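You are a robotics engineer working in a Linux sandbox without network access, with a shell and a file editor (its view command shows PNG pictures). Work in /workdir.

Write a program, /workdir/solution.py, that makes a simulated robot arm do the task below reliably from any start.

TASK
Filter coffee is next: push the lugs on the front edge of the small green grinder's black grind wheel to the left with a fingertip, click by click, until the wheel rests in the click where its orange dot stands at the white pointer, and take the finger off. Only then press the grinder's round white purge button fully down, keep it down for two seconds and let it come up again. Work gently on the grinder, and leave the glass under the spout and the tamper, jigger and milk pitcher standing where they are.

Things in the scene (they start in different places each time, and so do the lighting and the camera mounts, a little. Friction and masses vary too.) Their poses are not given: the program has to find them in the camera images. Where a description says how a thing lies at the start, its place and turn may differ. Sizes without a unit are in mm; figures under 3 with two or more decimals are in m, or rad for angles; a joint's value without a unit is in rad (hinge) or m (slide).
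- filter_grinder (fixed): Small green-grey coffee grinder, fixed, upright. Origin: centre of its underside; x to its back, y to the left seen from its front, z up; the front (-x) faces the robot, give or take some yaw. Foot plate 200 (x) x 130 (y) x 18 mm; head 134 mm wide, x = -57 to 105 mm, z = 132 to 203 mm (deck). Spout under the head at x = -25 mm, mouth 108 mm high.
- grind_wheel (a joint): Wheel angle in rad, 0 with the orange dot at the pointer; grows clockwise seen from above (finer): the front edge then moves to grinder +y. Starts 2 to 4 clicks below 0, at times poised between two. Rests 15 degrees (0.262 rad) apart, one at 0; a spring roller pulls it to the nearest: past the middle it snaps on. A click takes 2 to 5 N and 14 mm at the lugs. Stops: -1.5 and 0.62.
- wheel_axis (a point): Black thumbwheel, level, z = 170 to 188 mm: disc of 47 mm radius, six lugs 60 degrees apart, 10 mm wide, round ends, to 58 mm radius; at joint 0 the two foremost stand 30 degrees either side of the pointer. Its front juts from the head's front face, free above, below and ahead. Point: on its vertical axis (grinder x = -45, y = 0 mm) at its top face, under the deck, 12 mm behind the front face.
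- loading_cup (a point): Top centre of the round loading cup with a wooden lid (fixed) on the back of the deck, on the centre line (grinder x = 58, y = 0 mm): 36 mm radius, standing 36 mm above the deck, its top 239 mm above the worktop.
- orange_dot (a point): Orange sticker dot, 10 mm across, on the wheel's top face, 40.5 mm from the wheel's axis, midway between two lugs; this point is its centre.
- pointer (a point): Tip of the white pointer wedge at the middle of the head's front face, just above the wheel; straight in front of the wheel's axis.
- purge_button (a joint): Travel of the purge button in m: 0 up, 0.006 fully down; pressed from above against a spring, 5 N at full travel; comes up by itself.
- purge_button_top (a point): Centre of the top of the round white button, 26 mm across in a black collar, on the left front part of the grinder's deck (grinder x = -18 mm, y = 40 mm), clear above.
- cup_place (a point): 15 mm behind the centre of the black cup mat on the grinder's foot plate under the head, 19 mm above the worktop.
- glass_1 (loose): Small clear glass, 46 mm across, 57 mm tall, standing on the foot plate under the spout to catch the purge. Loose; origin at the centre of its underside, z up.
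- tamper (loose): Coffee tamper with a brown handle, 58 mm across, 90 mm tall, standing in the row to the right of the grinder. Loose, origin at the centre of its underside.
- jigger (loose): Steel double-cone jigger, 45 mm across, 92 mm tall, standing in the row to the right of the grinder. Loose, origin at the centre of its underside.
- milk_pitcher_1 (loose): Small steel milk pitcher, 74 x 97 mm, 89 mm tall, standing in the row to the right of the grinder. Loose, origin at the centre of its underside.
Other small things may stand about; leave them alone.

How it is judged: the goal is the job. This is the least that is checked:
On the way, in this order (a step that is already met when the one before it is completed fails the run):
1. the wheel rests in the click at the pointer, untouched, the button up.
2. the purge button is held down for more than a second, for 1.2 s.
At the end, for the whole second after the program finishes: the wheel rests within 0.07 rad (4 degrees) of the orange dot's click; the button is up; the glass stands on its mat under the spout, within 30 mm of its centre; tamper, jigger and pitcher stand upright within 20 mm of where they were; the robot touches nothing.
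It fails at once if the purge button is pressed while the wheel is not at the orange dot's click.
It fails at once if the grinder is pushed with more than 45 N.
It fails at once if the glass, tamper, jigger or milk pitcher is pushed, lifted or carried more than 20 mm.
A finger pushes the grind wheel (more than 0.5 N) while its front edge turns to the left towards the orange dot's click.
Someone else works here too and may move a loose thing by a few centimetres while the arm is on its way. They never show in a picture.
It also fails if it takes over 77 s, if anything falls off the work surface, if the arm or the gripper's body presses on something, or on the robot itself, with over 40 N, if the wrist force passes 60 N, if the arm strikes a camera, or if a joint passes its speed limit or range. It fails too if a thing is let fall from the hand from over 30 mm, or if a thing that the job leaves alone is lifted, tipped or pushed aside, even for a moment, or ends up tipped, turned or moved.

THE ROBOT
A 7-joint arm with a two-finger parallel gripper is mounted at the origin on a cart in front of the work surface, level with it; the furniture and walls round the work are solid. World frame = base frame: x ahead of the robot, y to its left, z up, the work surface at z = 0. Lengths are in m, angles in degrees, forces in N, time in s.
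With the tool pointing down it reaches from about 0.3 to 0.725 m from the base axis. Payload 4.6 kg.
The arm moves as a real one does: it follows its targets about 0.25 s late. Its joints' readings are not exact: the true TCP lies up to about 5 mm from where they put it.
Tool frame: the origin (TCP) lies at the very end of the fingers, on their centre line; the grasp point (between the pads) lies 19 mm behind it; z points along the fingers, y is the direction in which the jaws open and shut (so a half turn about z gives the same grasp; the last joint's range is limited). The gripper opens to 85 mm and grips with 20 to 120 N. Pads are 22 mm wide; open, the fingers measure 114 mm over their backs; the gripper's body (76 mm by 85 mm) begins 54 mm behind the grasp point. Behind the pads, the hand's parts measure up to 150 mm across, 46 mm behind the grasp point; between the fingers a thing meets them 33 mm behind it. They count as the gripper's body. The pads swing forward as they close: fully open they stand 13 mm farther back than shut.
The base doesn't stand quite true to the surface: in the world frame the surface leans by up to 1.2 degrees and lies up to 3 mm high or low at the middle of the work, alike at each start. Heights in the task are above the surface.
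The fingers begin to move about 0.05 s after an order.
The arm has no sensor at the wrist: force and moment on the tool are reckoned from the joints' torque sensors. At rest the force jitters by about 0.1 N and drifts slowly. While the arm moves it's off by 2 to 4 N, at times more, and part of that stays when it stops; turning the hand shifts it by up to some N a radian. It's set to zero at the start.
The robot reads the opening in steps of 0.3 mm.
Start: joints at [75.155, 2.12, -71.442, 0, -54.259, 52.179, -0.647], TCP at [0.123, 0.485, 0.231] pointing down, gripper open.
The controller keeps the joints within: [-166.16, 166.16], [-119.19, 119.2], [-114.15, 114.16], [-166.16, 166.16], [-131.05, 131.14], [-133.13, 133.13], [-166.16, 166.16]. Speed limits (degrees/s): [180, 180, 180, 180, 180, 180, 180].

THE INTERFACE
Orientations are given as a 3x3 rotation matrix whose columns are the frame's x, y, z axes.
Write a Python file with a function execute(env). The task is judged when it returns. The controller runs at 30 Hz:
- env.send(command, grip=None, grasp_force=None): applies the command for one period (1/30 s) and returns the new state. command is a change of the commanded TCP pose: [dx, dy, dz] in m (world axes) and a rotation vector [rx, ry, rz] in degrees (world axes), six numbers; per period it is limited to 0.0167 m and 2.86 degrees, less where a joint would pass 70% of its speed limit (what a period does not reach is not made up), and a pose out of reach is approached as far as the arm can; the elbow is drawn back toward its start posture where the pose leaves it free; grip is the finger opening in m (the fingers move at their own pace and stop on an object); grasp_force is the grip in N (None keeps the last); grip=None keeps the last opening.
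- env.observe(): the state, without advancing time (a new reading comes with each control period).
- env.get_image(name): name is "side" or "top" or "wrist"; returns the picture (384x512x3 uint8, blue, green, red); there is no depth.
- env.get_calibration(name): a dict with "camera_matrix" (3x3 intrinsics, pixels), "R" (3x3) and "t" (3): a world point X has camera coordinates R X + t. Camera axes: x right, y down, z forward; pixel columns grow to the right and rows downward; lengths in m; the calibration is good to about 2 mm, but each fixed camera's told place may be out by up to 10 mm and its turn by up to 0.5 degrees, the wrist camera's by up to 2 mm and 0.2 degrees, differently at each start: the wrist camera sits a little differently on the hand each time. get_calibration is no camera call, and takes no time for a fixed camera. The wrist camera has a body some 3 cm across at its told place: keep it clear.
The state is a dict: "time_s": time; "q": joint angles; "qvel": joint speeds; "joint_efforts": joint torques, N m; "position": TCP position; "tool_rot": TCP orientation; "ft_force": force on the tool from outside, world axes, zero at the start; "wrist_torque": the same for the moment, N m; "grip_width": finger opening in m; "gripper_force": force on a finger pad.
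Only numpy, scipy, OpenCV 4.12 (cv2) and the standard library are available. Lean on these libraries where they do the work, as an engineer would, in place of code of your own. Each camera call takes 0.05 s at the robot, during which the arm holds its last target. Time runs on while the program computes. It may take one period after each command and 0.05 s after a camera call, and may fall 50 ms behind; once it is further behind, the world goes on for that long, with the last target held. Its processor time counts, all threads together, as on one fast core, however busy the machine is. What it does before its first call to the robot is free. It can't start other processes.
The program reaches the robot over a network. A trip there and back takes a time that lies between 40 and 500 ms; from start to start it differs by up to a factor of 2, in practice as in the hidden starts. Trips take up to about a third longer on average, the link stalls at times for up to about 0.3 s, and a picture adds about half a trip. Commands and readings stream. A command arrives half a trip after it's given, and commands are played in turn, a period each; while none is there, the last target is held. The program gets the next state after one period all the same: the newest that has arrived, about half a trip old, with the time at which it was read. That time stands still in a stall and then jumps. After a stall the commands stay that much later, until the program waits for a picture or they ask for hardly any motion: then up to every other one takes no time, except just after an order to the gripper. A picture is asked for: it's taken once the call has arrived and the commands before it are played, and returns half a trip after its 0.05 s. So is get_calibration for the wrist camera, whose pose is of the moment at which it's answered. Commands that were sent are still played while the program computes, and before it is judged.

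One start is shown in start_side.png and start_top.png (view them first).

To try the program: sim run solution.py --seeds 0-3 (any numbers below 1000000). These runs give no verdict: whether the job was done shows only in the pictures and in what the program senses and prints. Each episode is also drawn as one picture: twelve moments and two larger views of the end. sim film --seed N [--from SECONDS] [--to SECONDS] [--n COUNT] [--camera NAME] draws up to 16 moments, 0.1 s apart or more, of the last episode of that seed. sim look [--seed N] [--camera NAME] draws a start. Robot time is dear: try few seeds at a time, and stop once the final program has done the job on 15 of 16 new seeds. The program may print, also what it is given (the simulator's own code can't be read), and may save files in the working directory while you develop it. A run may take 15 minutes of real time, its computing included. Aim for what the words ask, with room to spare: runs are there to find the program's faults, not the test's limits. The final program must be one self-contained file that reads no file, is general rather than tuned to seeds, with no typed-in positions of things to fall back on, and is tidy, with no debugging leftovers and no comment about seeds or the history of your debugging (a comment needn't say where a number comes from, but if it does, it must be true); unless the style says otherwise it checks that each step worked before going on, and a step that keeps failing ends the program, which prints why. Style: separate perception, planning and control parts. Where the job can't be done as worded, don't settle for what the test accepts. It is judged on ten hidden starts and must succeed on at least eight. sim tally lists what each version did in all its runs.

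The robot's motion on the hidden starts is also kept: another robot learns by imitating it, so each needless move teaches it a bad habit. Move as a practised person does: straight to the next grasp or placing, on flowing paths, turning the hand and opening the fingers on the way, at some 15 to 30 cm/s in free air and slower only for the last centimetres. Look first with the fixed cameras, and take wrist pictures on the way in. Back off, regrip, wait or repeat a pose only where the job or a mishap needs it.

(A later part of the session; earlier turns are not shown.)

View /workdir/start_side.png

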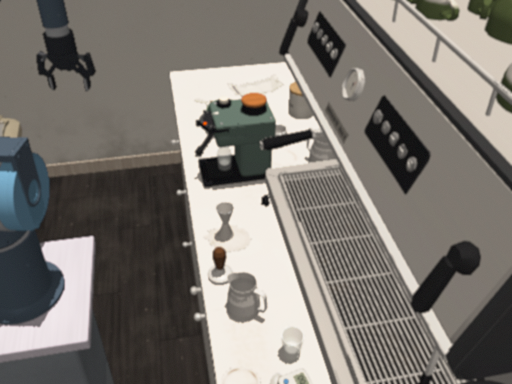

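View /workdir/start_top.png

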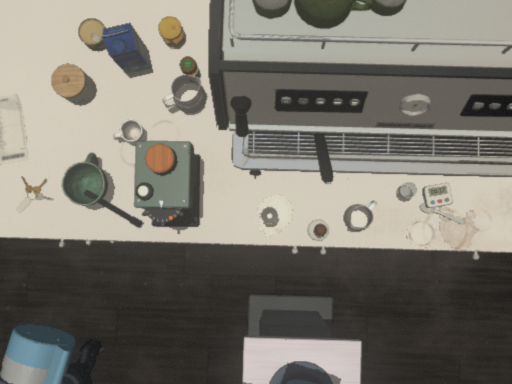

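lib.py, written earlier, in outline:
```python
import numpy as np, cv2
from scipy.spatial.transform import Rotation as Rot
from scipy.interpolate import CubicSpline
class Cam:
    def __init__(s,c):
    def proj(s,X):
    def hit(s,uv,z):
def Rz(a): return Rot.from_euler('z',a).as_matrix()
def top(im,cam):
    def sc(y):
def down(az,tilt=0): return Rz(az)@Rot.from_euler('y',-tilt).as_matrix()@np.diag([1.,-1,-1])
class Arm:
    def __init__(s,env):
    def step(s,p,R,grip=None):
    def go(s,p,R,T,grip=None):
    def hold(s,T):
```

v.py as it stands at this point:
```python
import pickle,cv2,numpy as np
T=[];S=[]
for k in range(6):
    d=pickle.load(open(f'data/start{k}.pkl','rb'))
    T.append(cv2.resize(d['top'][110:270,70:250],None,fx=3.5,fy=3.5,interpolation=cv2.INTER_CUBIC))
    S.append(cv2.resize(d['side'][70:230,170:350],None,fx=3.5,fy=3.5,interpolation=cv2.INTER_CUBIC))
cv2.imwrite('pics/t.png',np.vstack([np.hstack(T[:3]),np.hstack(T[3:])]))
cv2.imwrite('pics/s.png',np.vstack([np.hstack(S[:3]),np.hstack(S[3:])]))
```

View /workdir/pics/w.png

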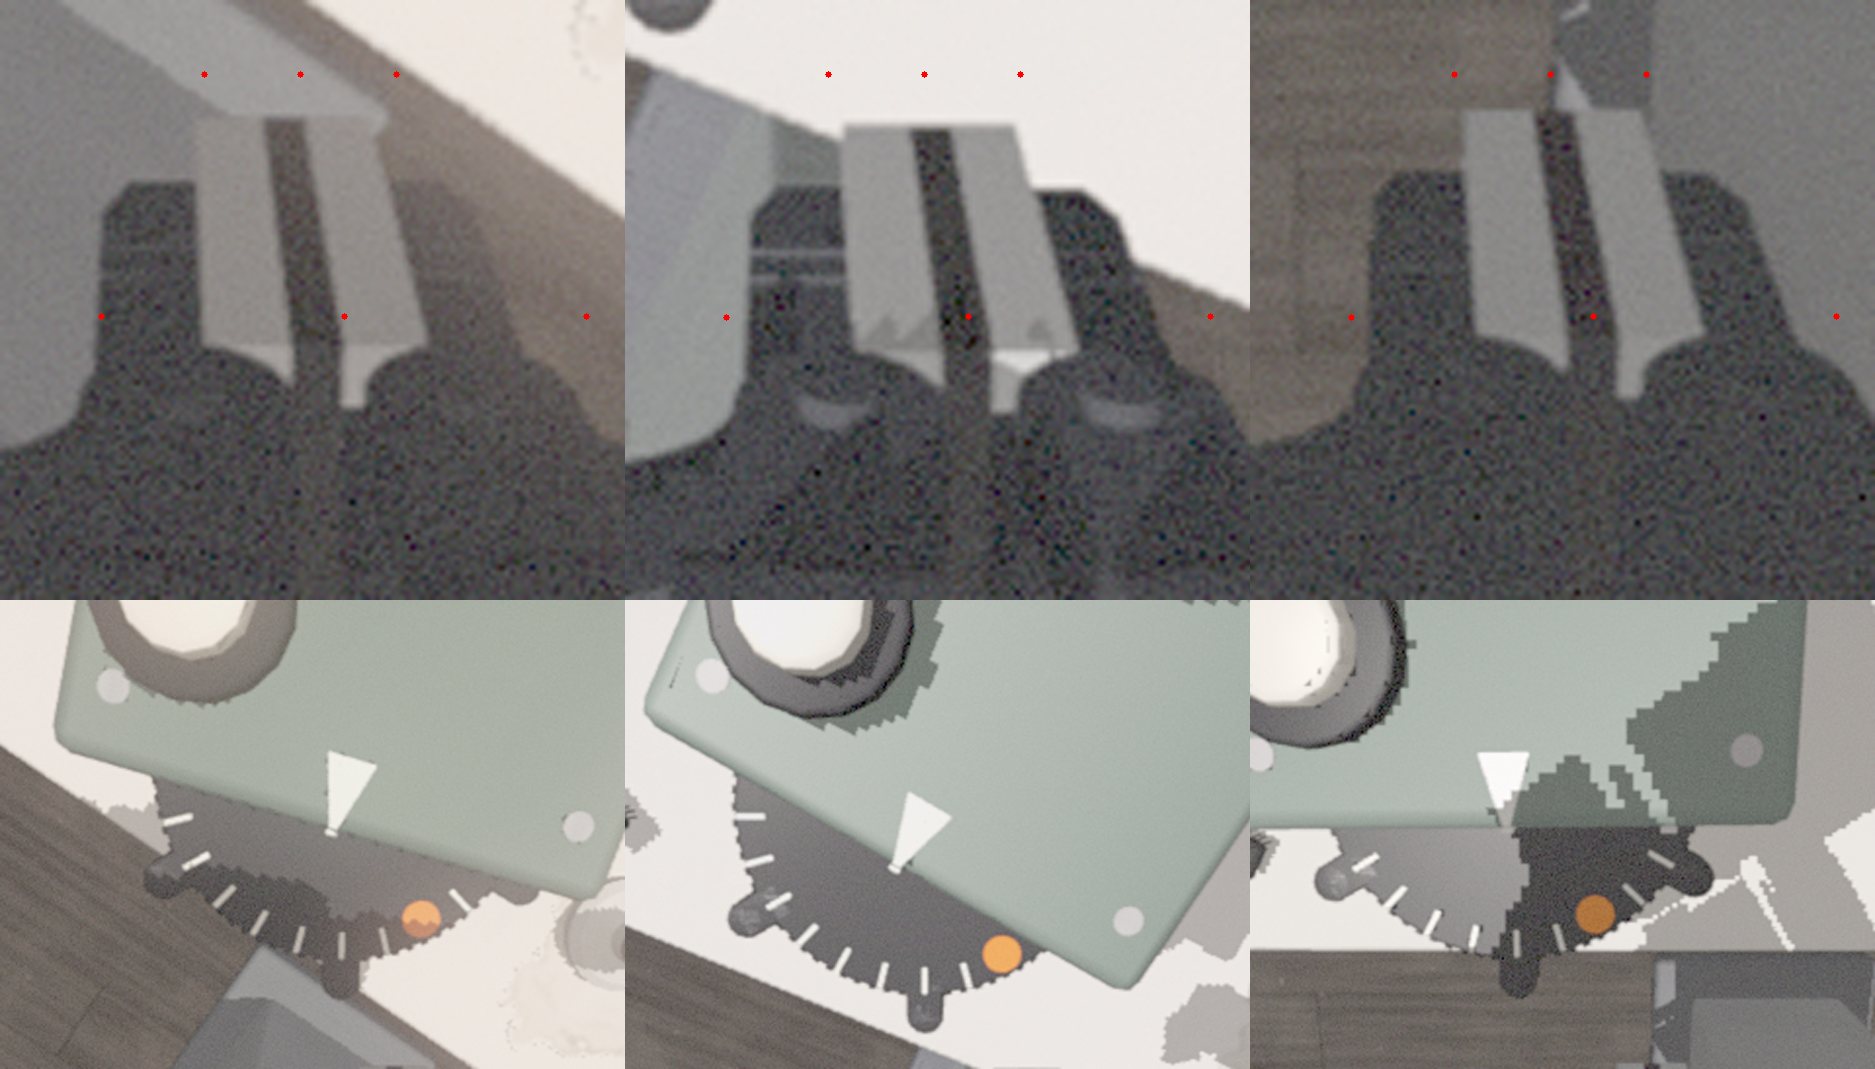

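```bash
cd /workdir; cat > v5.py <<'E'
import pickle,cv2,numpy as np,glob
from lib import *
d=pickle.load(open('data/start2.pkl','rb'))
im=(255*(d['wrist']/255.)**.5).astype(np.uint8)
a=cv2.resize(im[240:384,60:200],None,fx=6,fy=6,interpolation=cv2.INTER_CUBIC)
b=cv2.resize(im[240:384,372:512],None,fx=6,fy=6,interpolation=cv2.INTER_CUBIC)
cv2.imwrite('pics/w.png',np.hstack([a,b]))
E
python3 v5.py; sim film --seed 2 --from 7.5 --to 9.4 --n 2 --camera side
```

View /workdir/pics/w.png

```text
picture: /workdir/pics/part_0_2.png
```

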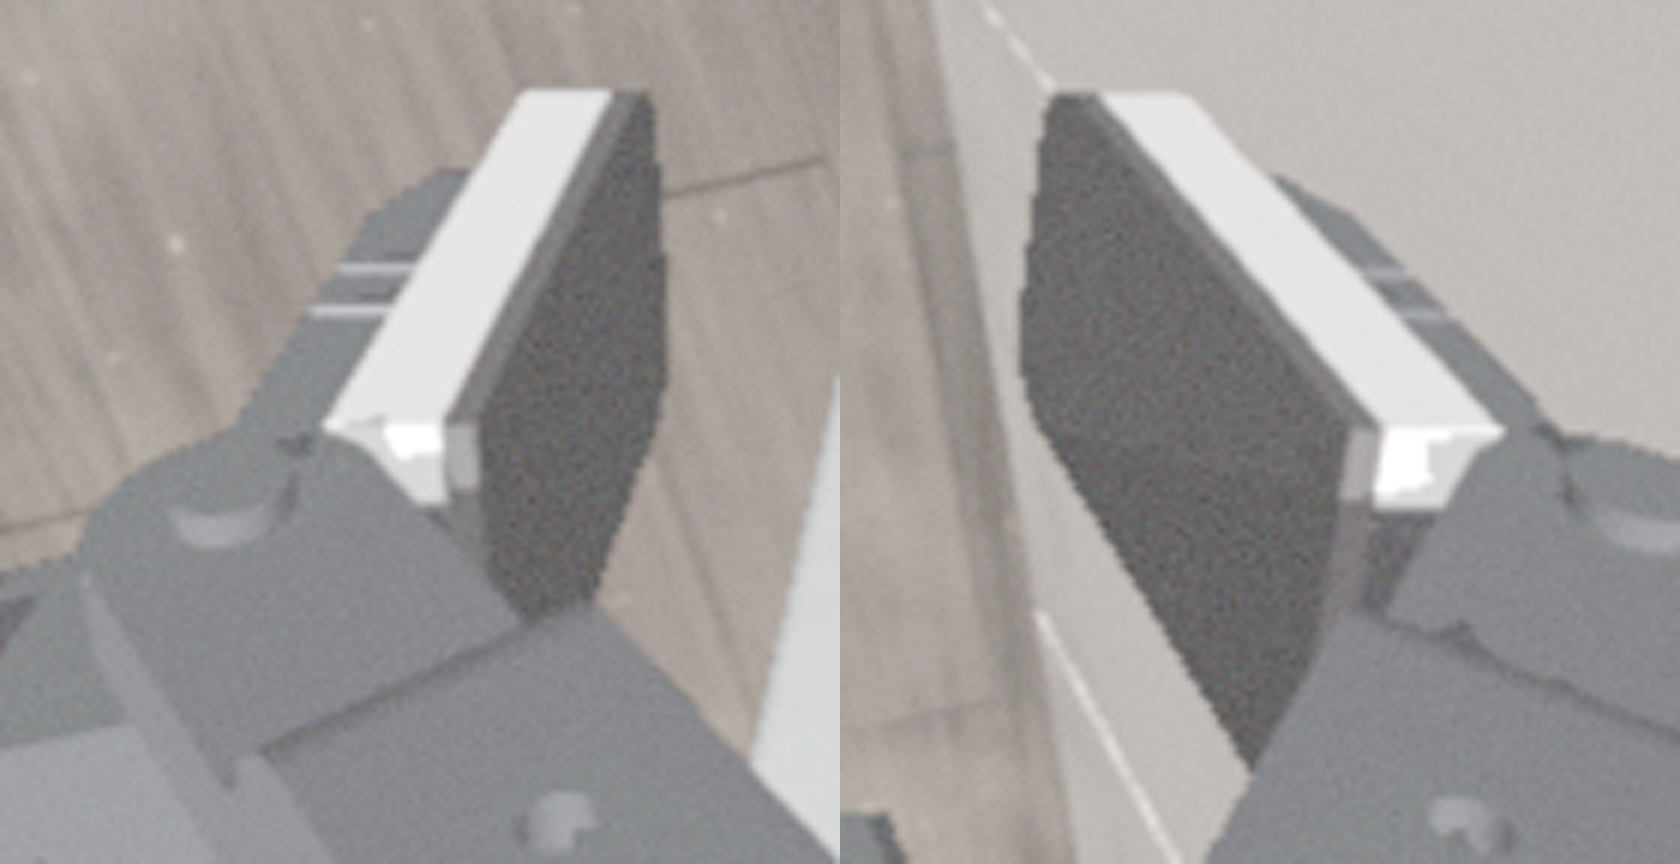

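```bash
cd /workdir; cat > v6.py <<'E'
import pickle,cv2,numpy as np,glob
from lib import *
out=[]
for f in sorted(glob.glob('data/e1_*'))[1:]:
    d=pickle.load(open(f,'rb'));org,yaw,th=d['est']
    for i in (1,3):
        p=d['pics'][i];c=Cam(p['cal'])
        X,Y=np.meshgrid(np.arange(120,-130,-.25),np.arange(100,-100,-.25),indexing='ij')
        P=np.stack([X,Y,0*X+203],-1)*1e-3@Rz(yaw).T+org
        uv=c.proj(P).astype(np.float32);r=cv2.remap(p['im'],uv[...,0],uv[...,1],cv2.INTER_CUBIC)
        r=(255*(r/255.)**.7).astype(np.uint8)
        out.append(r)
cv2.imwrite('pics/w.png',np.hstack(out[:2]))
E
python3 v6.py
```

View /workdir/pics/w.png

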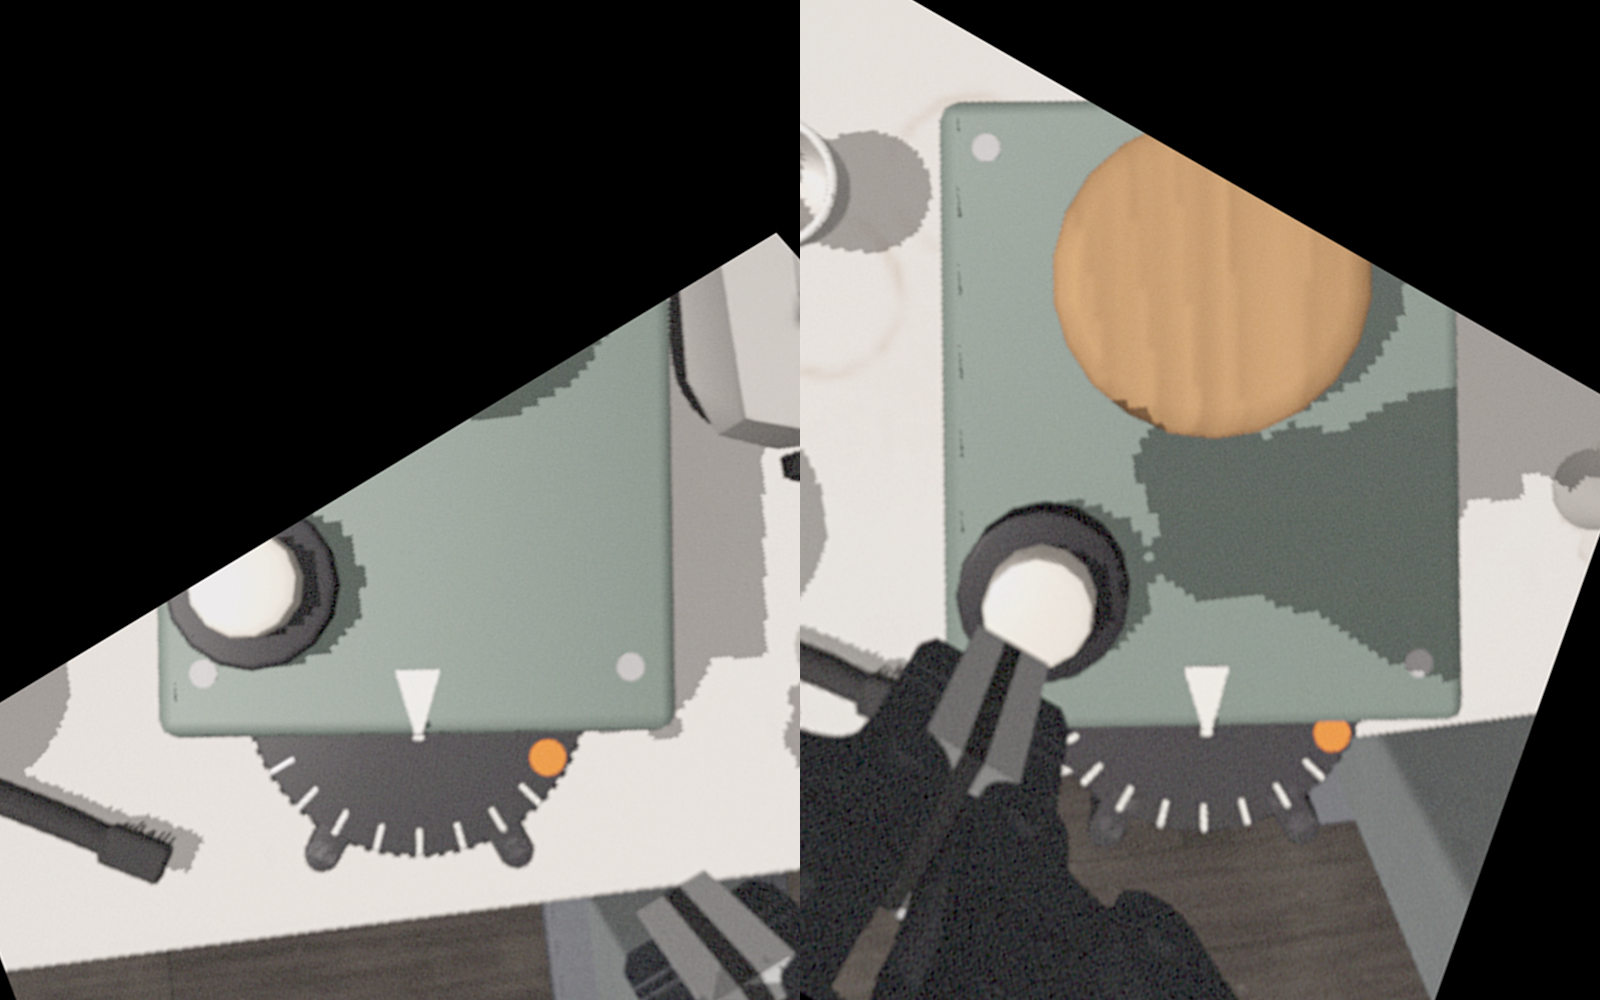

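```bash
cd /workdir; cat > ba.py <<'E'
import pickle,cv2,numpy as np,glob
from lib import *
from scipy.optimize import least_squares
np.set_printoptions(precision=2,suppress=True,linewidth=170)
RES=.0004
def circ(r): a=np.linspace(0,2*np.pi,24,endpoint=False);return r*np.c_[np.cos(a),np.sin(a)]
def marks(m,th):
    L={}
    sx0,sx1,sy,px,pz,tr,bz=m
    for n,x,y in(('sfl',sx0,sy),('sfr',sx0,-sy),('sbl',sx1,sy),('sbr',sx1,-sy)): L[n]=(np.array([x,y,.2035]),0,circ(.0037))
    L['ptr']=(np.array([px,0,pz]),0,np.array([[.007,.0058],[.007,-.0058],[-.007,-.0015],[-.007,.0015]]))
    L['but']=(np.array([-.018,.04,bz]),0,circ(.0125))
    for k in range(-8,9):
        a=th+k*np.pi/12;r=tr if k else .0405
        L['t%d'%k]=(AX+r*np.array([-np.cos(a),np.sin(a),0]),-a,circ(.005) if k==0 else np.array([[.0038,.001],[.0038,-.001],[-.0038,-.001],[-.0038,.001]]))
    return L
def match(g,cam,c,az,poly,search):
    h=int((np.abs(poly).max()+.002)/RES);s=int(search/RES)
    T=np.zeros((2*h+1,)*2,np.uint8);cv2.fillConvexPoly(T,np.round((poly/RES+h)*16).astype(np.int32),255,cv2.LINE_AA,4)
    a=np.arange(-h-s,h+s+1)*RES;X,Y=np.meshgrid(a,a);R=Rz(az)
    uv=cam.proj(np.stack([X,Y,0*X],-1)@R.T+c).astype(np.float32)
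    u0=cam.proj(c)
    if not(8<u0[0]<504 and 8<u0[1]<376): return
    P=cv2.remap(g,uv[...,0],uv[...,1],cv2.INTER_LINEAR,borderMode=cv2.BORDER_REPLICATE)
    S=cv2.matchTemplate(P,cv2.GaussianBlur(T.astype(np.float32),(0,0),1),cv2.TM_CCOEFF_NORMED)
    _,v,_,(i,j)=cv2.minMaxLoc(S)
    if v<.7 or min(i,j)==0 or max(i,j)==2*s: return
    di=.5*(S[j,i-1]-S[j,i+1])/(S[j,i-1]-2*v+S[j,i+1]);dj=.5*(S[j-1,i]-S[j+1,i])/(S[j-1,i]-2*v+S[j+1,i])
    return cam.proj(c+R@[(i+di-s)*RES,(j+dj-s)*RES,0])
m0=np.array([-.042,.092,.055,-.050,.2035,.0425,.218])
def fit(im,cam,x,m=m0):
    x=np.array(x)
    hsv=cv2.cvtColor(im,cv2.COLOR_BGR2HSV);n,l,st,ce=cv2.connectedComponentsWithStats(cv2.inRange(hsv,(3,130,50),(26,255,255)))
    dot=x[:3]+Rz(x[3])@marks(m,x[4])['t0'][0]
    i=min([i for i in range(1,n) if 100<st[i,4]<700],key=lambda i:np.linalg.norm(cam.hit(ce[i],dot[2])-dot))
    x[:3]+=cam.hit(ce[i],dot[2])-dot
    g=np.log(im.max(2).astype(np.float32)+10)
    for s in(.005,.004,.002):
        obs={}
        for k,(c,a,poly) in marks(m,x[4]).items():
            if k[0]=='t' and abs(a)>1.15: continue
            uv=match(g,cam,x[:3]+Rz(x[3])@c,x[3]+a,poly,s)
            if uv is not None: obs[k]=uv
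        def res(x):
            L=marks(m,x[4]);return (cam.proj(np.array([L[k][0] for k in obs])@Rz(x[3]).T+x[:3])-np.array(list(obs.values()))).ravel()
        r=least_squares(res,x,loss='soft_l1',f_scale=1,x_scale=[.001]*3+[.02]*2);x=r.x
    return x,obs,r.fun
if __name__=='__main__':
  D=[];vis=[]
  for f in sorted(glob.glob('data/e1_*')):
    d=pickle.load(open(f,'rb'));org,yaw,th=d['est'];print(org*1e3,np.degrees([yaw,th]));V=[];row=[]
    for p in d['pics'][1:]:
        cam=Cam(p['cal']);x,obs,r=fit(p['im'],cam,[*org[:2],-.006,yaw,th]);print('  ',x[:3]*1e3,np.degrees(x[3:]),len(obs),r.std().round(2),list(obs))
        V.append((p,cam,x,obs));im=p['im'].copy()
        for uv in obs.values(): cv2.circle(im,tuple(np.round(uv).astype(int)),2,(0,0,255),-1)
        row.append(im)
    D.append(V);vis.append(np.hstack(row))
  cv2.imwrite('pics/w.png',np.vstack(vis))
  def res(z,free):
    m=z[:7];out=[]
    for i,V in enumerate(D):
        x=z[13+8*i:21+8*i];L=marks(m,x[4]);G=Rot.from_rotvec([z[7],z[8],0]).as_matrix()@Rz(x[3])
        for p,cam,_,obs in V:
            X=np.array([L[k][0] for k in obs])@G.T+x[:3];Xc=X@cam.R.T+cam.t+x[5:8];q=Xc[:,:2]/Xc[:,2:]
            q=q*(1+z[9]+z[12]*(q**2).sum(1,keepdims=True))+z[10:12]
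            out.append((q*cam.K[0,0]+cam.K[:2,2]-np.array(list(obs.values()))).ravel())
        out.append(x[5:8]/.002*.5)
    out.append(z[9:13]*(1e4 if not free else 10))
    return np.concatenate(out)
  for free in (0,1):
    z=np.r_[m0,np.zeros(6),np.concatenate([np.r_[V[0][2],0,0,0] for V in D])]
    r=least_squares(res,z,args=(free,),loss='soft_l1',f_scale=.5,x_scale='jac');z=r.x
    print(r.fun.std(),np.median(abs(r.fun)),'model',z[:7]*1e3,'tilt',np.degrees(z[7:9]),'f,pp,k%',z[9:13]*100)
    for x in z[13:].reshape(-1,8): print(x[:3]*1e3,np.degrees(x[3:5]),x[5:]*1e3)
E
python3 ba.py
```

View /workdir/pics/w.png

```text
[524.59 285.59   0.  ] [ 19.   -47.09]
   [532.17 277.54  -3.03] [ 19.43 -45.83] 8 1.26 ['sfl', 'sfr', 't0', 't2', 't4', 't5', 't6', 't7']
   [531.74 275.97  -4.86] [ 17.83 -47.16] 8 0.59 ['sfl', 't0', 't2', 't3', 't4', 't5', 't6', 't7']
   [532.74 278.81  -2.77] [ 19.21 -45.71] 10 0.57 ['sbl', 'but', 't0', 't1', 't2', 't3', 't4', 't5', 't6', 't7']
   [532.8  278.52  -3.05] [ 19.15 -46.12] 9 0.11 ['sbl', 't0', 't1', 't2', 't3', 't4', 't5', 't6', 't7']
[584.95 316.74   0.  ] [ -7.   -61.23]
   [577.62 315.32  -1.92] [ -5.27 -59.43] 5 0.73 ['sfr', 'but', 't0', 't2', 't6']
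   [576.41 316.4   -4.75] [ -3.67 -57.9 ] 4 0.11 ['sfr', 't0', 't2', 't6']
   [576.63 316.58  -2.96] [ -6.82 -61.02] 10 0.13 ['sbl', 'but', 't0', 't1', 't2', 't3', 't4', 't5', 't6', 't7']
   [576.35 315.98  -3.42] [ -6.67 -60.83] 9 0.11 ['sbl', 't0', 't1', 't2', 't3', 't4', 't5', 't6', 't7']
[539.69 304.64   0.  ] [  0.  -30.6]
   [542.   316.11  -0.54] [  1.94 -29.58] 5 0.81 ['sfr', 'but', 't-2', 't0', 't6']
   [541.93 316.22  -0.45] [  1.92 -29.88] 5 1.06 ['sfr', 'but', 't-2', 't0', 't6']
   [541.7  314.58  -1.93] [  0.54 -30.45] 7 0.24 ['sbl', 'but', 't-2', 't0', 't1', 't2', 't3']
   [541.61 314.2   -2.27] [  0.59 -30.41] 5 0.74 ['sbl', 'but', 't0', 't2', 't3']
0.5597038604685712 0.2730881186729448 model [   -40.59     94.1      54.85   6334.38 327134.73     42.58    222.59] tilt [0.04 1.74] f,pp,k% [-0. -0.  0.  0.]
[527.51 277.47  -6.19] [ 19.8  -45.13] [-1.16  1.25  0.31]
[572.38 316.24  -6.64] [ -6.02 -60.12] [0.8  2.02 0.47]
[534.45 315.06  -5.23] [  1.31 -29.82] [-0.49 -0.83 -0.23]
0.5373921201090983 0.25752861306200714 model [    -40.66      94.17      54.76  513495.24 -446138.09      42.56     221.82] tilt [-0.09  1.72] f,pp,k% [-1.11 -0.56 -0.11  0.7 ]
[527.36 277.16  -3.94] [ 19.88 -45.14] [0.15 0.72 0.2 ]
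[572.32 315.94  -4.33] [ -5.97 -60.17] [2.08 1.53 0.39]
[534.24 314.83  -2.91] [  1.37 -29.87] [ 0.79 -1.47 -0.35]
```

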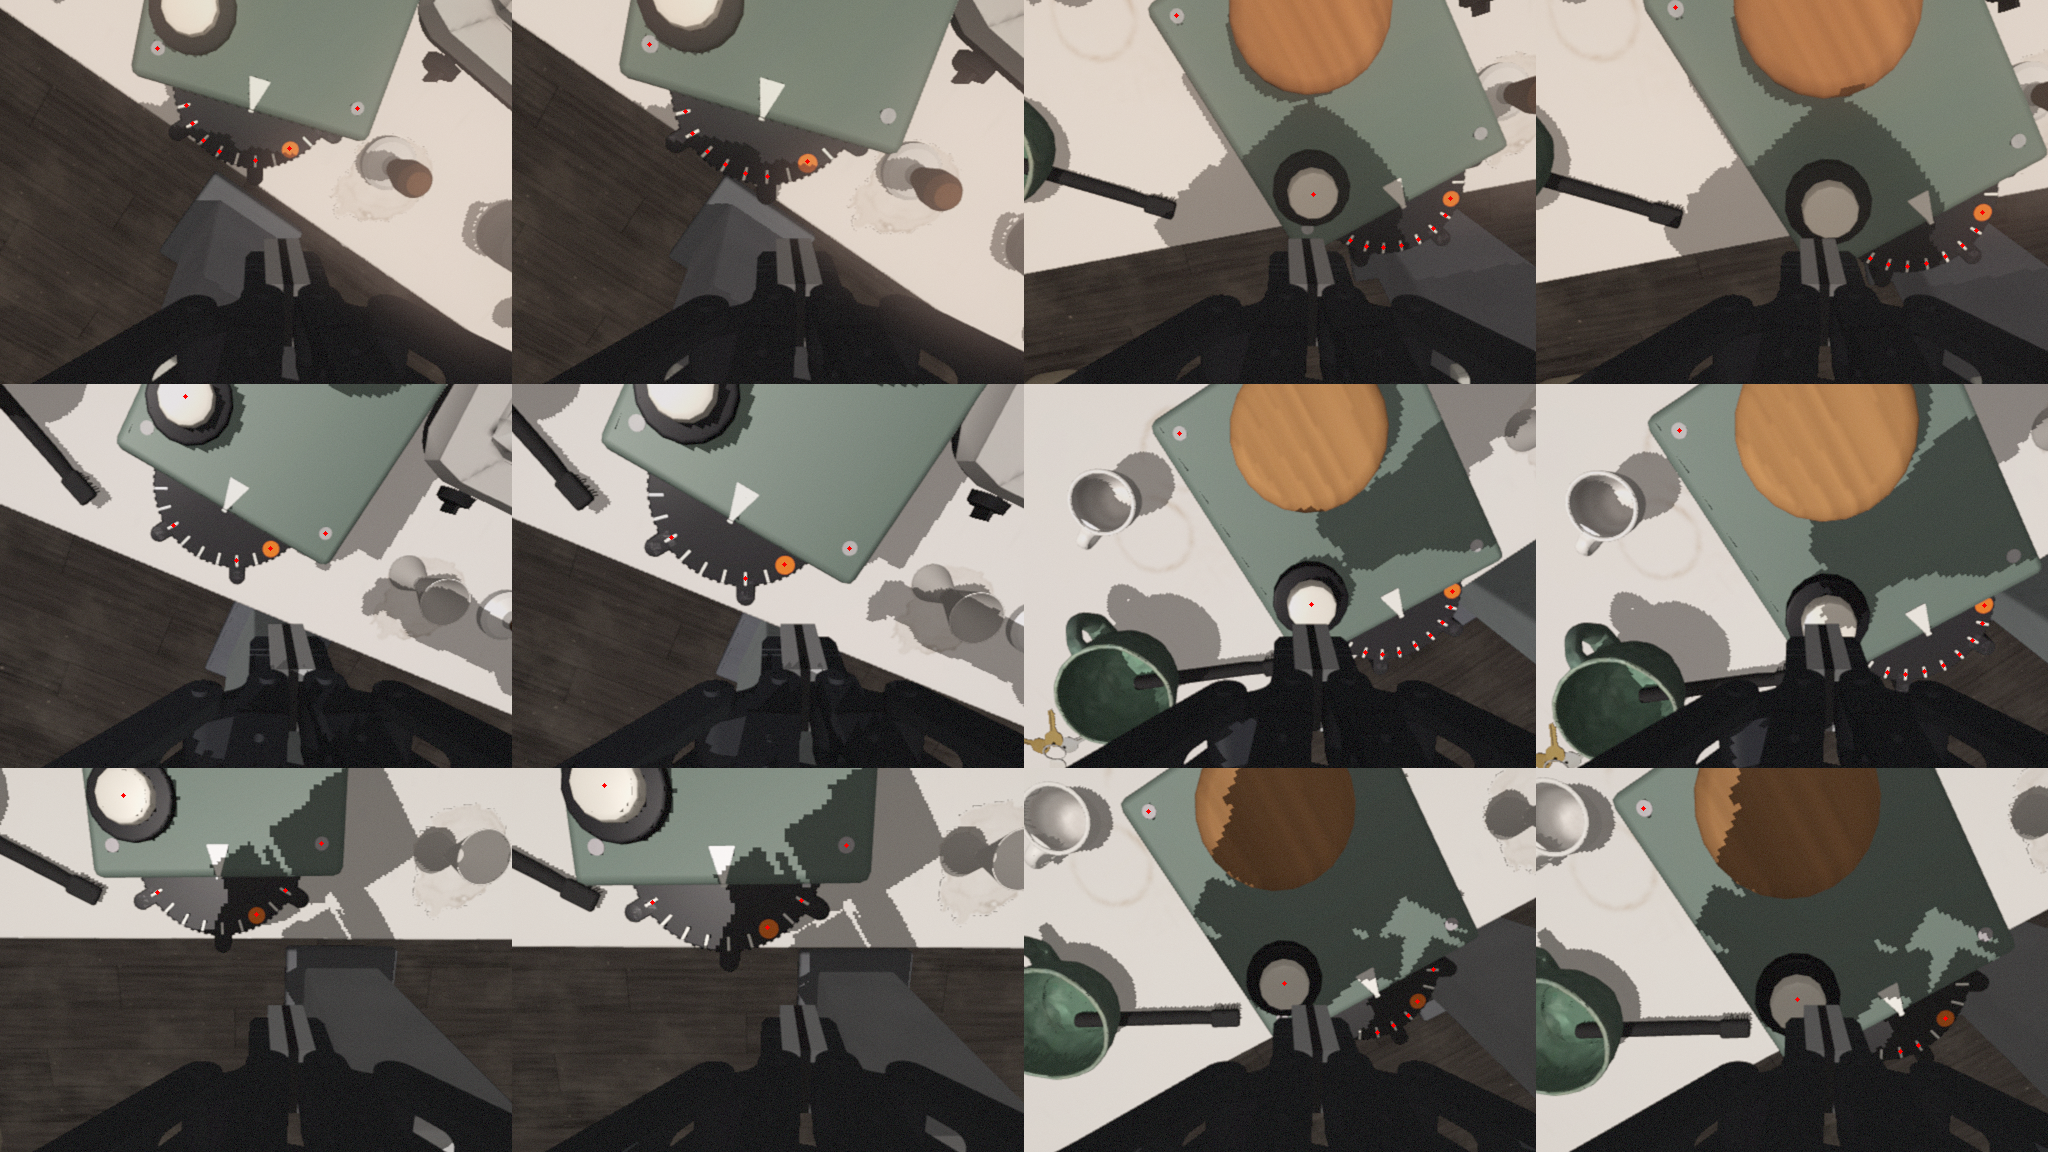

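```bash
cd /workdir; cat > solution.py <<'E'
"""Set the grinder's wheel to its orange dot with a fingertip, then hold the purge button.

Lengths are in m, angles in rad, forces in N and times in s.
"""
from dataclasses import dataclass, replace

import cv2
import numpy as np
from scipy.ndimage import gaussian_filter1d
from scipy.optimize import least_squares
from scipy.spatial.transform import Rotation

DEG = np.pi / 180
UP = np.array([0.0, 0.0, 1.0])


class StepFailed(Exception):
    """A step did not work; the message says why."""


def rot_z(angle):
    return Rotation.from_euler("z", angle).as_matrix()


# ------------------------------------------------------------------ models
# The grinder's shape in its own frame: x to its back, y to the left, z up.

LID = np.array([0.058, 0.0, 0.239])
LID_RADIUS = 0.036
BUTTON = np.array([-0.018, 0.040, 0.222])
BUTTON_RADIUS = 0.013
BUTTON_TRAVEL = 0.006
WHEEL_AXIS = np.array([-0.045, 0.0, 0.188])
CLICK = 15 * DEG
DOT_ORBIT, DOT_RADIUS = 0.0405, 0.005
TICK_ORBIT = 0.0426
LUG_FROM_DOT = 30 * DEG
LUG_END_ORBIT, LUG_END_RADIUS = 0.053, 0.005
SCREWS = np.array([[x, y, 0.2035] for x in (-0.041, 0.094) for y in (-0.055, 0.055)])
SCREW_RADIUS = 0.0036
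POINTER = np.array([[-0.0415, 0.0058, 0.2035], [-0.0555, 0.0018, 0.2035],
                    [-0.0555, -0.0018, 0.2035], [-0.0415, -0.0058, 0.2035]])

PAD_HALF_WIDTH = 0.011


def outward(bearing):
    """Unit vector from the wheel's axis; bearing 0 is the pointer, positive is to the left."""
    return np.array([-np.cos(bearing), np.sin(bearing), 0.0])


def leftward(bearing):
    """Direction in which the wheel's rim moves at this bearing as the wheel angle grows."""
    return np.array([np.sin(bearing), np.cos(bearing), 0.0])


@dataclass(frozen=True)
class Grinder:
    """Where the grinder stands in the world and how its wheel is turned."""
    origin: np.ndarray
    yaw: float
    wheel: float

    def world(self, points):
        return points @ rot_z(self.yaw).T + self.origin

    def local(self, points):
        return (points - self.origin) @ rot_z(self.yaw)

    def dot(self):
        return self.world(WHEEL_AXIS + DOT_ORBIT * outward(self.wheel))


# -------------------------------------------------------------- perception

@dataclass(frozen=True)
class Camera:
    """Pinhole camera: a point X has the camera coordinates R X + t."""
    K: np.ndarray
    R: np.ndarray
    t: np.ndarray

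    @classmethod
    def from_calibration(cls, calibration):
        return cls(*(np.array(calibration[key], float) for key in ("camera_matrix", "R", "t")))

    def carried(self, rotation, position):
        """This camera after a rigid motion."""
        R = self.R @ rotation.T
        return Camera(self.K, R, self.t - R @ position)

    def project(self, points):
        p = (points @ self.R.T + self.t) @ self.K.T
        return p[..., :2] / p[..., 2:]

    def on_level(self, pixel, z):
        """The point at height z that is seen at a pixel."""
        centre = -self.R.T @ self.t
        ray = self.R.T @ np.linalg.solve(self.K, [*pixel, 1.0])
        return centre + ray * (z - centre[2]) / ray[2]

    def pixel_size(self, point):
        return (self.R @ point + self.t)[2] / self.K[0, 0]


def sample(image, pixels):
    """Bilinear values of a one-channel image at an (n, m, 2) array of pixels."""
    return cv2.remap(image, pixels.astype(np.float32), None, cv2.INTER_LINEAR,
                     borderMode=cv2.BORDER_REPLICATE)


def log_brightness(image):
    """Brightness on a log scale, on which an edge is as strong in shadow as in light."""
    return np.log(cv2.GaussianBlur(image.max(axis=2).astype(np.float32), (0, 0), 0.6) + 10)


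def circle(centre, radius, count=20):
    """Corners of a level circle, anticlockwise seen from above."""
    a = np.linspace(0, 2 * np.pi, count, endpoint=False)
    return centre + radius * np.c_[np.cos(a), np.sin(a), np.zeros(count)]


def orange_discs(image, camera, z, radius, tolerance):
    """World centres of the orange patches that have about this radius at height z."""
    mask = cv2.inRange(cv2.cvtColor(image, cv2.COLOR_BGR2HSV), (2, 105, 45), (27, 255, 255))
    _, _, stats, pixels = cv2.connectedComponentsWithStats(mask)
    centres = []
    for area, pixel in zip(stats[1:, cv2.CC_STAT_AREA], pixels[1:]):
        if area >= 4:
            centre = camera.on_level(pixel, z)
            if abs(np.sqrt(area / np.pi) * camera.pixel_size(centre) / radius - 1) < tolerance:
                centres.append(centre)
    return centres


def read_wheel(image, camera, grinder, tolerance):
    """The grinder with its wheel angle taken from the orange dot on the wheel's front."""
    axis = grinder.world(WHEEL_AXIS)
    spokes = [grinder.local(centre) - WHEEL_AXIS
              for centre in orange_discs(image, camera, axis[2], DOT_RADIUS, 0.6)]
    misses = [abs(np.linalg.norm(spoke) - DOT_ORBIT) if spoke[0] < 0 else np.inf for spoke in spokes]
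    if not spokes or min(misses) > tolerance:
        raise StepFailed("the orange dot is not seen on the wheel")
    spoke = spokes[np.argmin(misses)]
    return replace(grinder, wheel=np.arctan2(spoke[1], -spoke[0]))


def find_grinder(image, camera):
    """Rough pose from above: a wooden lid on a green deck, and a white button in a black collar."""
    brightness = log_brightness(image)
    blue, green, red = cv2.split(image.astype(np.float32))
    greenness = (green - np.maximum(blue, red)) / (green + 1)
    button = np.vstack([circle(BUTTON, 0.6 * BUTTON_RADIUS), circle(BUTTON, 1.35 * BUTTON_RADIUS)])
    deck = circle(np.array([-0.010, -0.025, SCREWS[0, 2]]), 0.018)
    best_contrast, best = 0.4, None
    for lid in orange_discs(image, camera, LID[2], LID_RADIUS, 0.3):
        for yaw in np.arange(-60, 60, 0.75) * DEG:
            grinder = Grinder(lid - rot_z(yaw) @ LID, yaw, 0.0)
            pixels = camera.project(grinder.world(np.vstack([button, deck]))).reshape(3, -1, 2)
            inner, collar = sample(brightness, pixels[:2]).mean(axis=1)
            if inner - collar > best_contrast and np.median(sample(greenness, pixels[2:])) > 0.02:
                best_contrast, best = inner - collar, grinder
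    if best is None:
        raise StepFailed("the grinder is not seen from above")
    return read_wheel(image, camera, best, 0.012)


def markings(wheel, ticks):
    """Anticlockwise outlines of the grinder's bright markings: (fixed ones, those on the wheel)."""
    fixed = [circle(screw, SCREW_RADIUS) for screw in SCREWS]
    fixed += [POINTER[::-1], circle(BUTTON, BUTTON_RADIUS - 0.0005)]
    turning = [circle(WHEEL_AXIS + DOT_ORBIT * outward(wheel), DOT_RADIUS)]
    for tick in ticks:
        along, across = outward(wheel + tick * CLICK), leftward(wheel + tick * CLICK)
        turning.append(np.array([WHEEL_AXIS + (TICK_ORBIT + 0.0036 * a) * along + 0.0009 * b * across
                                 for a, b in ((1, 1), (1, -1), (-1, -1), (-1, 1))]))
    return fixed, turning


def match_outline(brightness, camera, outline, reach):
    """Pixel of the centre of a bright marking within reach of where it is expected, or None."""
    centre = outline.mean(axis=0)
    pixel = camera.project(centre)
    if not np.all((pixel > 6) & (pixel < np.array(brightness.shape[::-1]) - 6)):
        return None
    sides = np.roll(outline, -1, axis=0) - outline
    lengths = np.linalg.norm(sides, axis=1)
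    side, fraction = np.divmod(np.interp((np.arange(32) + 0.5) / 32 * lengths.sum(),
                                         np.r_[0, np.cumsum(lengths)], np.arange(len(outline) + 1)), 1)
    side = side.astype(int)
    edge = outline[side] + fraction[:, None] * sides[side]
    inward = np.cross(UP, sides[side] / lengths[side, None])
    inward *= 1.3 * camera.pixel_size(centre) * np.sign(np.sum(inward * (centre - edge)))

    span = int(np.ceil(reach / camera.pixel_size(centre)))
    shifts = np.mgrid[-span:span + 1, -span:span + 1].reshape(2, -1).T
    inside, outside = (sample(brightness, shifts[:, None] + camera.project(edge + s * inward)) for s in (1, -1))
    step = inside - outside
    support = np.tanh(step / 0.1).mean(axis=1)
    score = np.tanh(step / 0.5).mean(axis=1) * np.maximum(support, 0)
    best = np.argmax(score)
    if support[best] < 0.55 or np.abs(shifts[best]).max() == span:
        return None
    near = np.abs(shifts - shifts[best]).max(axis=1) <= 1
    weights = np.maximum(score[near] - 0.6 * score[best], 0)
    return pixel + weights @ shifts[near] / weights.sum()


def fit_grinder(image, camera, guess):
    """Exact pose and wheel angle from a wrist picture, starting within a few mm of the truth."""
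    brightness = log_brightness(image)
    ticks = [k for k in range(-9, 10) if k and abs(guess.wheel + k * CLICK) < 65 * DEG]
    x = np.r_[guess.origin, guess.yaw, guess.wheel]

    def outlines(x):
        grinder = Grinder(x[:3], x[3], x[4])
        return [grinder.world(outline) for outline in sum(markings(x[4], ticks), [])]

    fixed, turning = (np.array([outline.mean(axis=0) for outline in part]) for part in markings(0.0, ticks))

    def misfit(x, seen, pixels):
        centres = np.vstack([fixed, (turning - WHEEL_AXIS) @ rot_z(x[4]) + WHEEL_AXIS])
        return (camera.project(Grinder(x[:3], x[3], x[4]).world(centres[seen])) - pixels).ravel()

    for reach in (0.005, 0.003):
        matches = [match_outline(brightness, camera, outline, reach) for outline in outlines(x)]
        seen = np.flatnonzero([match is not None for match in matches])
        if len(seen) < 5:
            raise StepFailed("too few of the grinder's markings are seen from the wrist")
        pixels = np.array([matches[i] for i in seen])
        fit = least_squares(misfit, x, args=(seen, pixels), loss="cauchy", f_scale=1.5,
                            x_scale=[0.001, 0.001, 0.002, DEG, DEG], xtol=1e-4, ftol=1e-3)
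        x = fit.x
    agreeing = seen[np.linalg.norm(fit.fun.reshape(-1, 2), axis=1) < 2.5]
    fit_grinder.last = (seen, pixels, fit.fun, ticks)
    if np.sum(agreeing < len(fixed)) < 2 or np.sum(agreeing > len(fixed)) < 3 or len(fixed) not in agreeing:
        raise StepFailed("the markings seen from the wrist do not fit the grinder")
    return Grinder(x[:3], x[3], x[4])


def refine_grinder(image, camera, rough):
    """Exact pose from the first wrist picture: shift the rough pose onto the dot, then fit."""
    expected = rough.dot()
    shifts = [dot - expected for dot in orange_discs(image, camera, expected[2], DOT_RADIUS, 0.4)]
    shifts = [shift for shift in shifts if np.linalg.norm(shift) < 0.04]
    if not shifts:
        raise StepFailed("the orange dot is not seen from the wrist")
    return fit_grinder(image, camera, replace(rough, origin=rough.origin + min(shifts, key=np.linalg.norm)))


# ---------------------------------------------------------------- planning
# A pose is (x, y, z, heading): the hand points down, its x axis along the heading.
# A route is a list of (pose, speed on the way to it).

PERIOD = 1 / 30
TRAVEL_SPEED, NEAR_SPEED, ENTRY_SPEED, STROKE_SPEED = 0.28, 0.15, 0.06, 0.03
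TURN_RATE = 70 * DEG
BLEND = 0.09

TOE_IN = 25 * DEG
CONTACT_OFFSET = 0.0035
STROKE_DEPTH = 0.015
ENTRY_GAP = 10 * DEG
STOP_SHORT = 1 * DEG


def hand_rotation(heading):
    return rot_z(heading) @ np.diag([1.0, -1.0, -1.0])


def raised(pose, height):
    return pose + [0, 0, height, 0]


def look_pose(grinder):
    """Above and before the wheel, on the way in, with the front of the deck in the wrist camera."""
    heading = pushing_pose(grinder, grinder.wheel, 1)[3]
    return np.r_[grinder.world(np.array([-0.105, -0.012, 0.250])), min(heading, grinder.yaw + 80 * DEG)]


def pushing_pose(grinder, wheel, sense):
    """Pose in which the shut fingertips' side touches the lug that leads the dot.

    sense is +1 for a push to the left and -1 for one to the right. The pads toe in toward the
    axis, which keeps the ribs on their backs clear of the disc.
    """
    lug = wheel + sense * LUG_FROM_DOT
    facing = lug + sense * TOE_IN
    tip = (WHEEL_AXIS + LUG_END_ORBIT * outward(lug) - STROKE_DEPTH * UP
           - sense * (LUG_END_RADIUS + PAD_HALF_WIDTH) * leftward(facing) + CONTACT_OFFSET * outward(facing))
    return np.r_[grinder.world(tip), grinder.yaw + np.pi / 2 - facing]


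def stroke_route(grinder):
    """Down into the gap behind the lug and round with the wheel, through each click, to the pointer."""
    sense = -np.sign(grinder.wheel)
    start, end = grinder.wheel - sense * ENTRY_GAP, -sense * STOP_SHORT
    arc = [pushing_pose(grinder, wheel, sense) for wheel in np.linspace(start, end, 24)]
    return ([(raised(arc[0], STROKE_DEPTH + 0.022), NEAR_SPEED), (arc[0], ENTRY_SPEED)]
            + [(pose, STROKE_SPEED) for pose in arc[1:]])


def release_route(grinder, pose):
    """Off the lug and up toward the button, to where the wrist camera has dot and pointer in view."""
    sense = -np.sign(grinder.wheel)
    clear = np.r_[pushing_pose(grinder, -sense * 5 * DEG, sense)[:3], pose[3]]
    view = np.r_[grinder.world(np.array([-0.098, 0.000, 0.240])), pose[3]]
    return [(raised(clear, 0.008), ENTRY_SPEED), (raised(clear, STROKE_DEPTH + 0.020), NEAR_SPEED),
            (view, NEAR_SPEED)]


def button_route(grinder, pose):
    """Across to the button and down to just above it."""
    top = np.r_[grinder.world(BUTTON), pose[3]]
    return [(raised(top, 0.018), NEAR_SPEED), (raised(top, 0.004), ENTRY_SPEED)]


def trajectory(start, route):
    """One pose per period along a route, with corners, start and stop rounded off."""
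    poses = np.array([start] + [pose for pose, _ in route])
    legs = np.diff(poses, axis=0)
    durations = np.maximum(np.linalg.norm(legs[:, :3], axis=1) / [speed for _, speed in route],
                           np.abs(legs[:, 3]) / TURN_RATE)
    knots = np.r_[0, np.cumsum(durations)]
    times = np.arange(-2.5 * BLEND, knots[-1] + 2.5 * BLEND + 2 * PERIOD, PERIOD)
    path = np.column_stack([np.interp(times, knots, column) for column in poses.T])
    return gaussian_filter1d(path, BLEND / PERIOD, axis=0, mode="nearest", truncate=2.5)


# ----------------------------------------------------------------- control

class Arm:
    def __init__(self, env):
        self.env = env
        wrist = Camera.from_calibration(env.get_calibration("wrist"))
        self.state = env.observe()
        position, self.rotation = np.array(self.state["position"]), np.array(self.state["tool_rot"])
        self.pose = np.r_[position, np.arctan2(self.rotation[1, 0], self.rotation[0, 0])]
        self.mount = wrist.carried(self.rotation.T, -self.rotation.T @ position)
        self.grip = 0.0

    def command(self, pose):
        rotation = hand_rotation(pose[3])
        turn = Rotation.from_matrix(rotation @ self.rotation.T).as_rotvec(degrees=True)
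        self.state = self.env.send(np.r_[pose[:3] - self.pose[:3], turn], grip=self.grip)
        self.pose, self.rotation, self.grip = pose, rotation, None

    def follow(self, route):
        for pose in trajectory(self.pose, route):
            self.command(pose)

    def hold(self, duration):
        for _ in range(round(duration / PERIOD)):
            self.command(self.pose)

    def look(self):
        self.hold(0.15)
        image = self.env.get_image("wrist")
        self.state = self.env.observe()
        return image, self.mount.carried(np.array(self.state["tool_rot"]), np.array(self.state["position"]))


def execute(env):
    rough = find_grinder(env.get_image("top"), Camera.from_calibration(env.get_calibration("top")))
    arm = Arm(env)
    arm.follow([(look_pose(rough), TRAVEL_SPEED)])
    g = refine_grinder(*arm.look(), rough)
    print(rough, g, np.degrees([g.yaw, g.wheel]))
    arm.follow(stroke_route(g))
    arm.follow(release_route(g, arm.pose))
    image, camera = arm.look()
    g = fit_grinder(image, camera, read_wheel(image, camera, g, 0.008))
    print(g, np.degrees([g.yaw, g.wheel]))
    if abs(g.wheel) > 4 * DEG:
        return
    arm.follow(button_route(g, arm.pose))
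    arm.hold(0.5)
    f0 = arm.state["ft_force"][2]
    z0 = arm.pose[2]
    while arm.state["ft_force"][2] - f0 < 12 and arm.pose[2] > z0 - 0.02:
        arm.command(raised(arm.pose, -0.004 * PERIOD))
    arm.hold(1.0)
    arm.look()
    arm.follow([(raised(arm.pose, 0.03), ENTRY_SPEED)])
    arm.hold(0.5)
E
cat > dev.py <<'E'
import sys,os,pickle,time,traceback;sys.path.insert(0,'/workdir')
import numpy as np, solution
class Rec:
    def __init__(s,e): s.e=e;s.log=[];s.pics=[];s.cal={};s.p=None
    def send(s,c,grip=None,grasp_force=None):
        if s.p is None: s.p=np.array(s.e.observe()['position'])
        s.p=s.p+c[:3];st=s.e.send(c,grip=grip,grasp_force=grasp_force);s.log.append((s.p,st));return st
    def observe(s): return s.e.observe()
    def get_image(s,n):
        im=s.e.get_image(n);s.pics.append((n,im,s.e.observe(),len(s.log)));return im
    def get_calibration(s,n):
        c=s.e.get_calibration(n);s.cal[n]=(c,s.e.observe());return c
def execute(env):
    r=Rec(env)
    try: solution.execute(r)
    except Exception: traceback.print_exc(file=sys.stdout)
    c=r.cal['top'][0];tag='%s_%d'%(open('/workdir/tag').read().strip(),int(abs(c['t'][0])*1e5))
    print(tag);pickle.dump(dict(log=r.log,pics=r.pics,cal=r.cal),open(f'/workdir/data/{tag}.pkl','wb'))
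E
cat > t1.py <<'E'
import pickle,glob,time,numpy as np,solution as S
np.set_printoptions(precision=2,suppress=True,linewidth=170)
for k in range(6):
    d=pickle.load(open(f'data/start{k}.pkl','rb'));t=time.process_time();g=S.find_grinder(d['top'],S.Camera.from_calibration(d['top_cal']));print(g.origin*1e3,np.degrees([g.yaw,g.wheel]),time.process_time()-t)
for f in sorted(glob.glob('data/e1_*')):
    d=pickle.load(open(f,'rb'));g0=S.find_grinder(d['top'],S.Camera.from_calibration(d['cal']))
    for p in d['pics'][1:]:
        t=time.process_time()
        try:g=S.refine_grinder(p['im'],S.Camera.from_calibration(p['cal']),g0)
        except S.StepFailed as e: print(e)
        l=S.fit_grinder.last;print(g.origin*1e3,np.degrees([g.yaw,g.wheel]),round(time.process_time()-t,3),l[0],np.linalg.norm(l[2].reshape(-1,2),axis=1))
E
python3 t1.py
```

```text
[539.43 304.89   0.  ] [ -0.75 -32.64] 0.027437180000000172
[597.7  288.67  -0.  ] [-18.   -46.11] 0.024069109999999894
[584.67 316.78   0.  ] [ -7.5  -62.35] 0.02526407999999991
[524.1  285.51   0.  ] [ 18.75 -48.14] 0.033807159999999836
[559.9 345.8  -0. ] [-11.25 -31.89] 0.024254539999999825
[535.4  297.36  -0.  ] [ -3.75 -62.02] 0.025658729999999963
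[531.9  277.19  -3.27] [ 19.19 -45.75] 0.024 [ 0  1  4  6  7  8  9 10 11 12 13 14] [3.01 2.25 2.49 0.08 0.68 0.94 0.14 0.14 0.06 1.13 0.96 0.36]
the markings seen from the wrist do not fit the grinder
[531.9  277.19  -3.27] [ 19.19 -45.75] 0.024 [ 0  1  4  6  7  8  9 10 11 12 13 14] [3.87 1.83 3.45 0.13 0.98 0.25 0.31 0.32 0.33 0.34 0.42 0.34]
[531.65 278.55  -5.76] [ 19.51 -45.6 ] 0.024 [ 0  1  3  4  5  6  7  8  9 10 11 12 13 14] [3.01 0.57 0.38 3.01 1.38 1.04 0.68 0.22 0.28 0.28 0.23 0.32 0.3  0.25]
[531.55 278.24  -5.67] [ 19.59 -45.73] 0.026 [ 0  3  4  5  6  7  8  9 10 11 12 13 14] [3.4  0.5  3.48 1.18 1.26 0.29 0.32 0.24 0.19 0.17 0.22 0.27 0.4 ]
[577.11 314.08  -3.7 ] [ -6.22 -60.07] 0.023 [ 0  1  4  5  6  7  8  9 10 11 12 13 14] [2.11 2.42 2.55 0.66 0.65 0.5  1.03 0.29 0.11 0.47 1.52 0.76 0.78]
the markings seen from the wrist do not fit the grinder
[577.11 314.08  -3.7 ] [ -6.22 -60.07] 0.024 [ 0  1  4  6  7  8  9 10 11 12 13 14] [3.47 1.4  3.27 0.37 0.93 0.39 0.56 0.25 0.23 1.49 0.44 0.59]
[575.57 316.71  -5.38] [ -6.5  -60.45] 0.024 [ 0  3  4  5  6  7  8  9 10 11 12 13 14] [3.27 0.4  2.92 1.67 1.47 0.31 0.2  0.25 0.29 0.36 0.38 0.42 0.32]
the markings seen from the wrist do not fit the grinder
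[575.57 316.71  -5.38] [ -6.5  -60.45] 0.025 [ 0  3  4  6  7  8  9 10 11 12 13 14] [3.93 0.32 3.16 1.56 0.61 0.26 0.02 0.23 0.43 0.59 0.72 0.74]
[541.62 315.2   -2.34] [  1.21 -29.87] 0.022 [ 0  1  4  5  6  7  8  9 10 11 12 13 14] [1.42 2.73 2.99 0.49 0.74 0.85 0.8  0.72 1.04 0.31 0.38 0.39 0.97]
[541.46 315.24  -1.34] [  1.41 -29.82] 0.025 [ 0  1  4  5  6  7  8  9 10 11 12 13 14] [2.08 4.23 3.15 0.74 0.18 0.88 0.83 0.21 0.94 0.13 0.21 0.74 0.75]
[540.36 315.15  -4.49] [  0.71 -30.95] 0.024 [ 0  3  4  5  6  7  8  9 10 11 12] [3.19 0.64 3.3  0.75 0.18 1.15 0.24 0.01 0.08 0.74 0.79]
the markings seen from the wrist do not fit the grinder
[540.36 315.15  -4.49] [  0.71 -30.95] 0.027 [ 0  3  4  6  7  8  9 10 11 12] [2.62 0.47 3.45 0.23 0.39 0.18 0.21 1.45 0.41 0.32]
```

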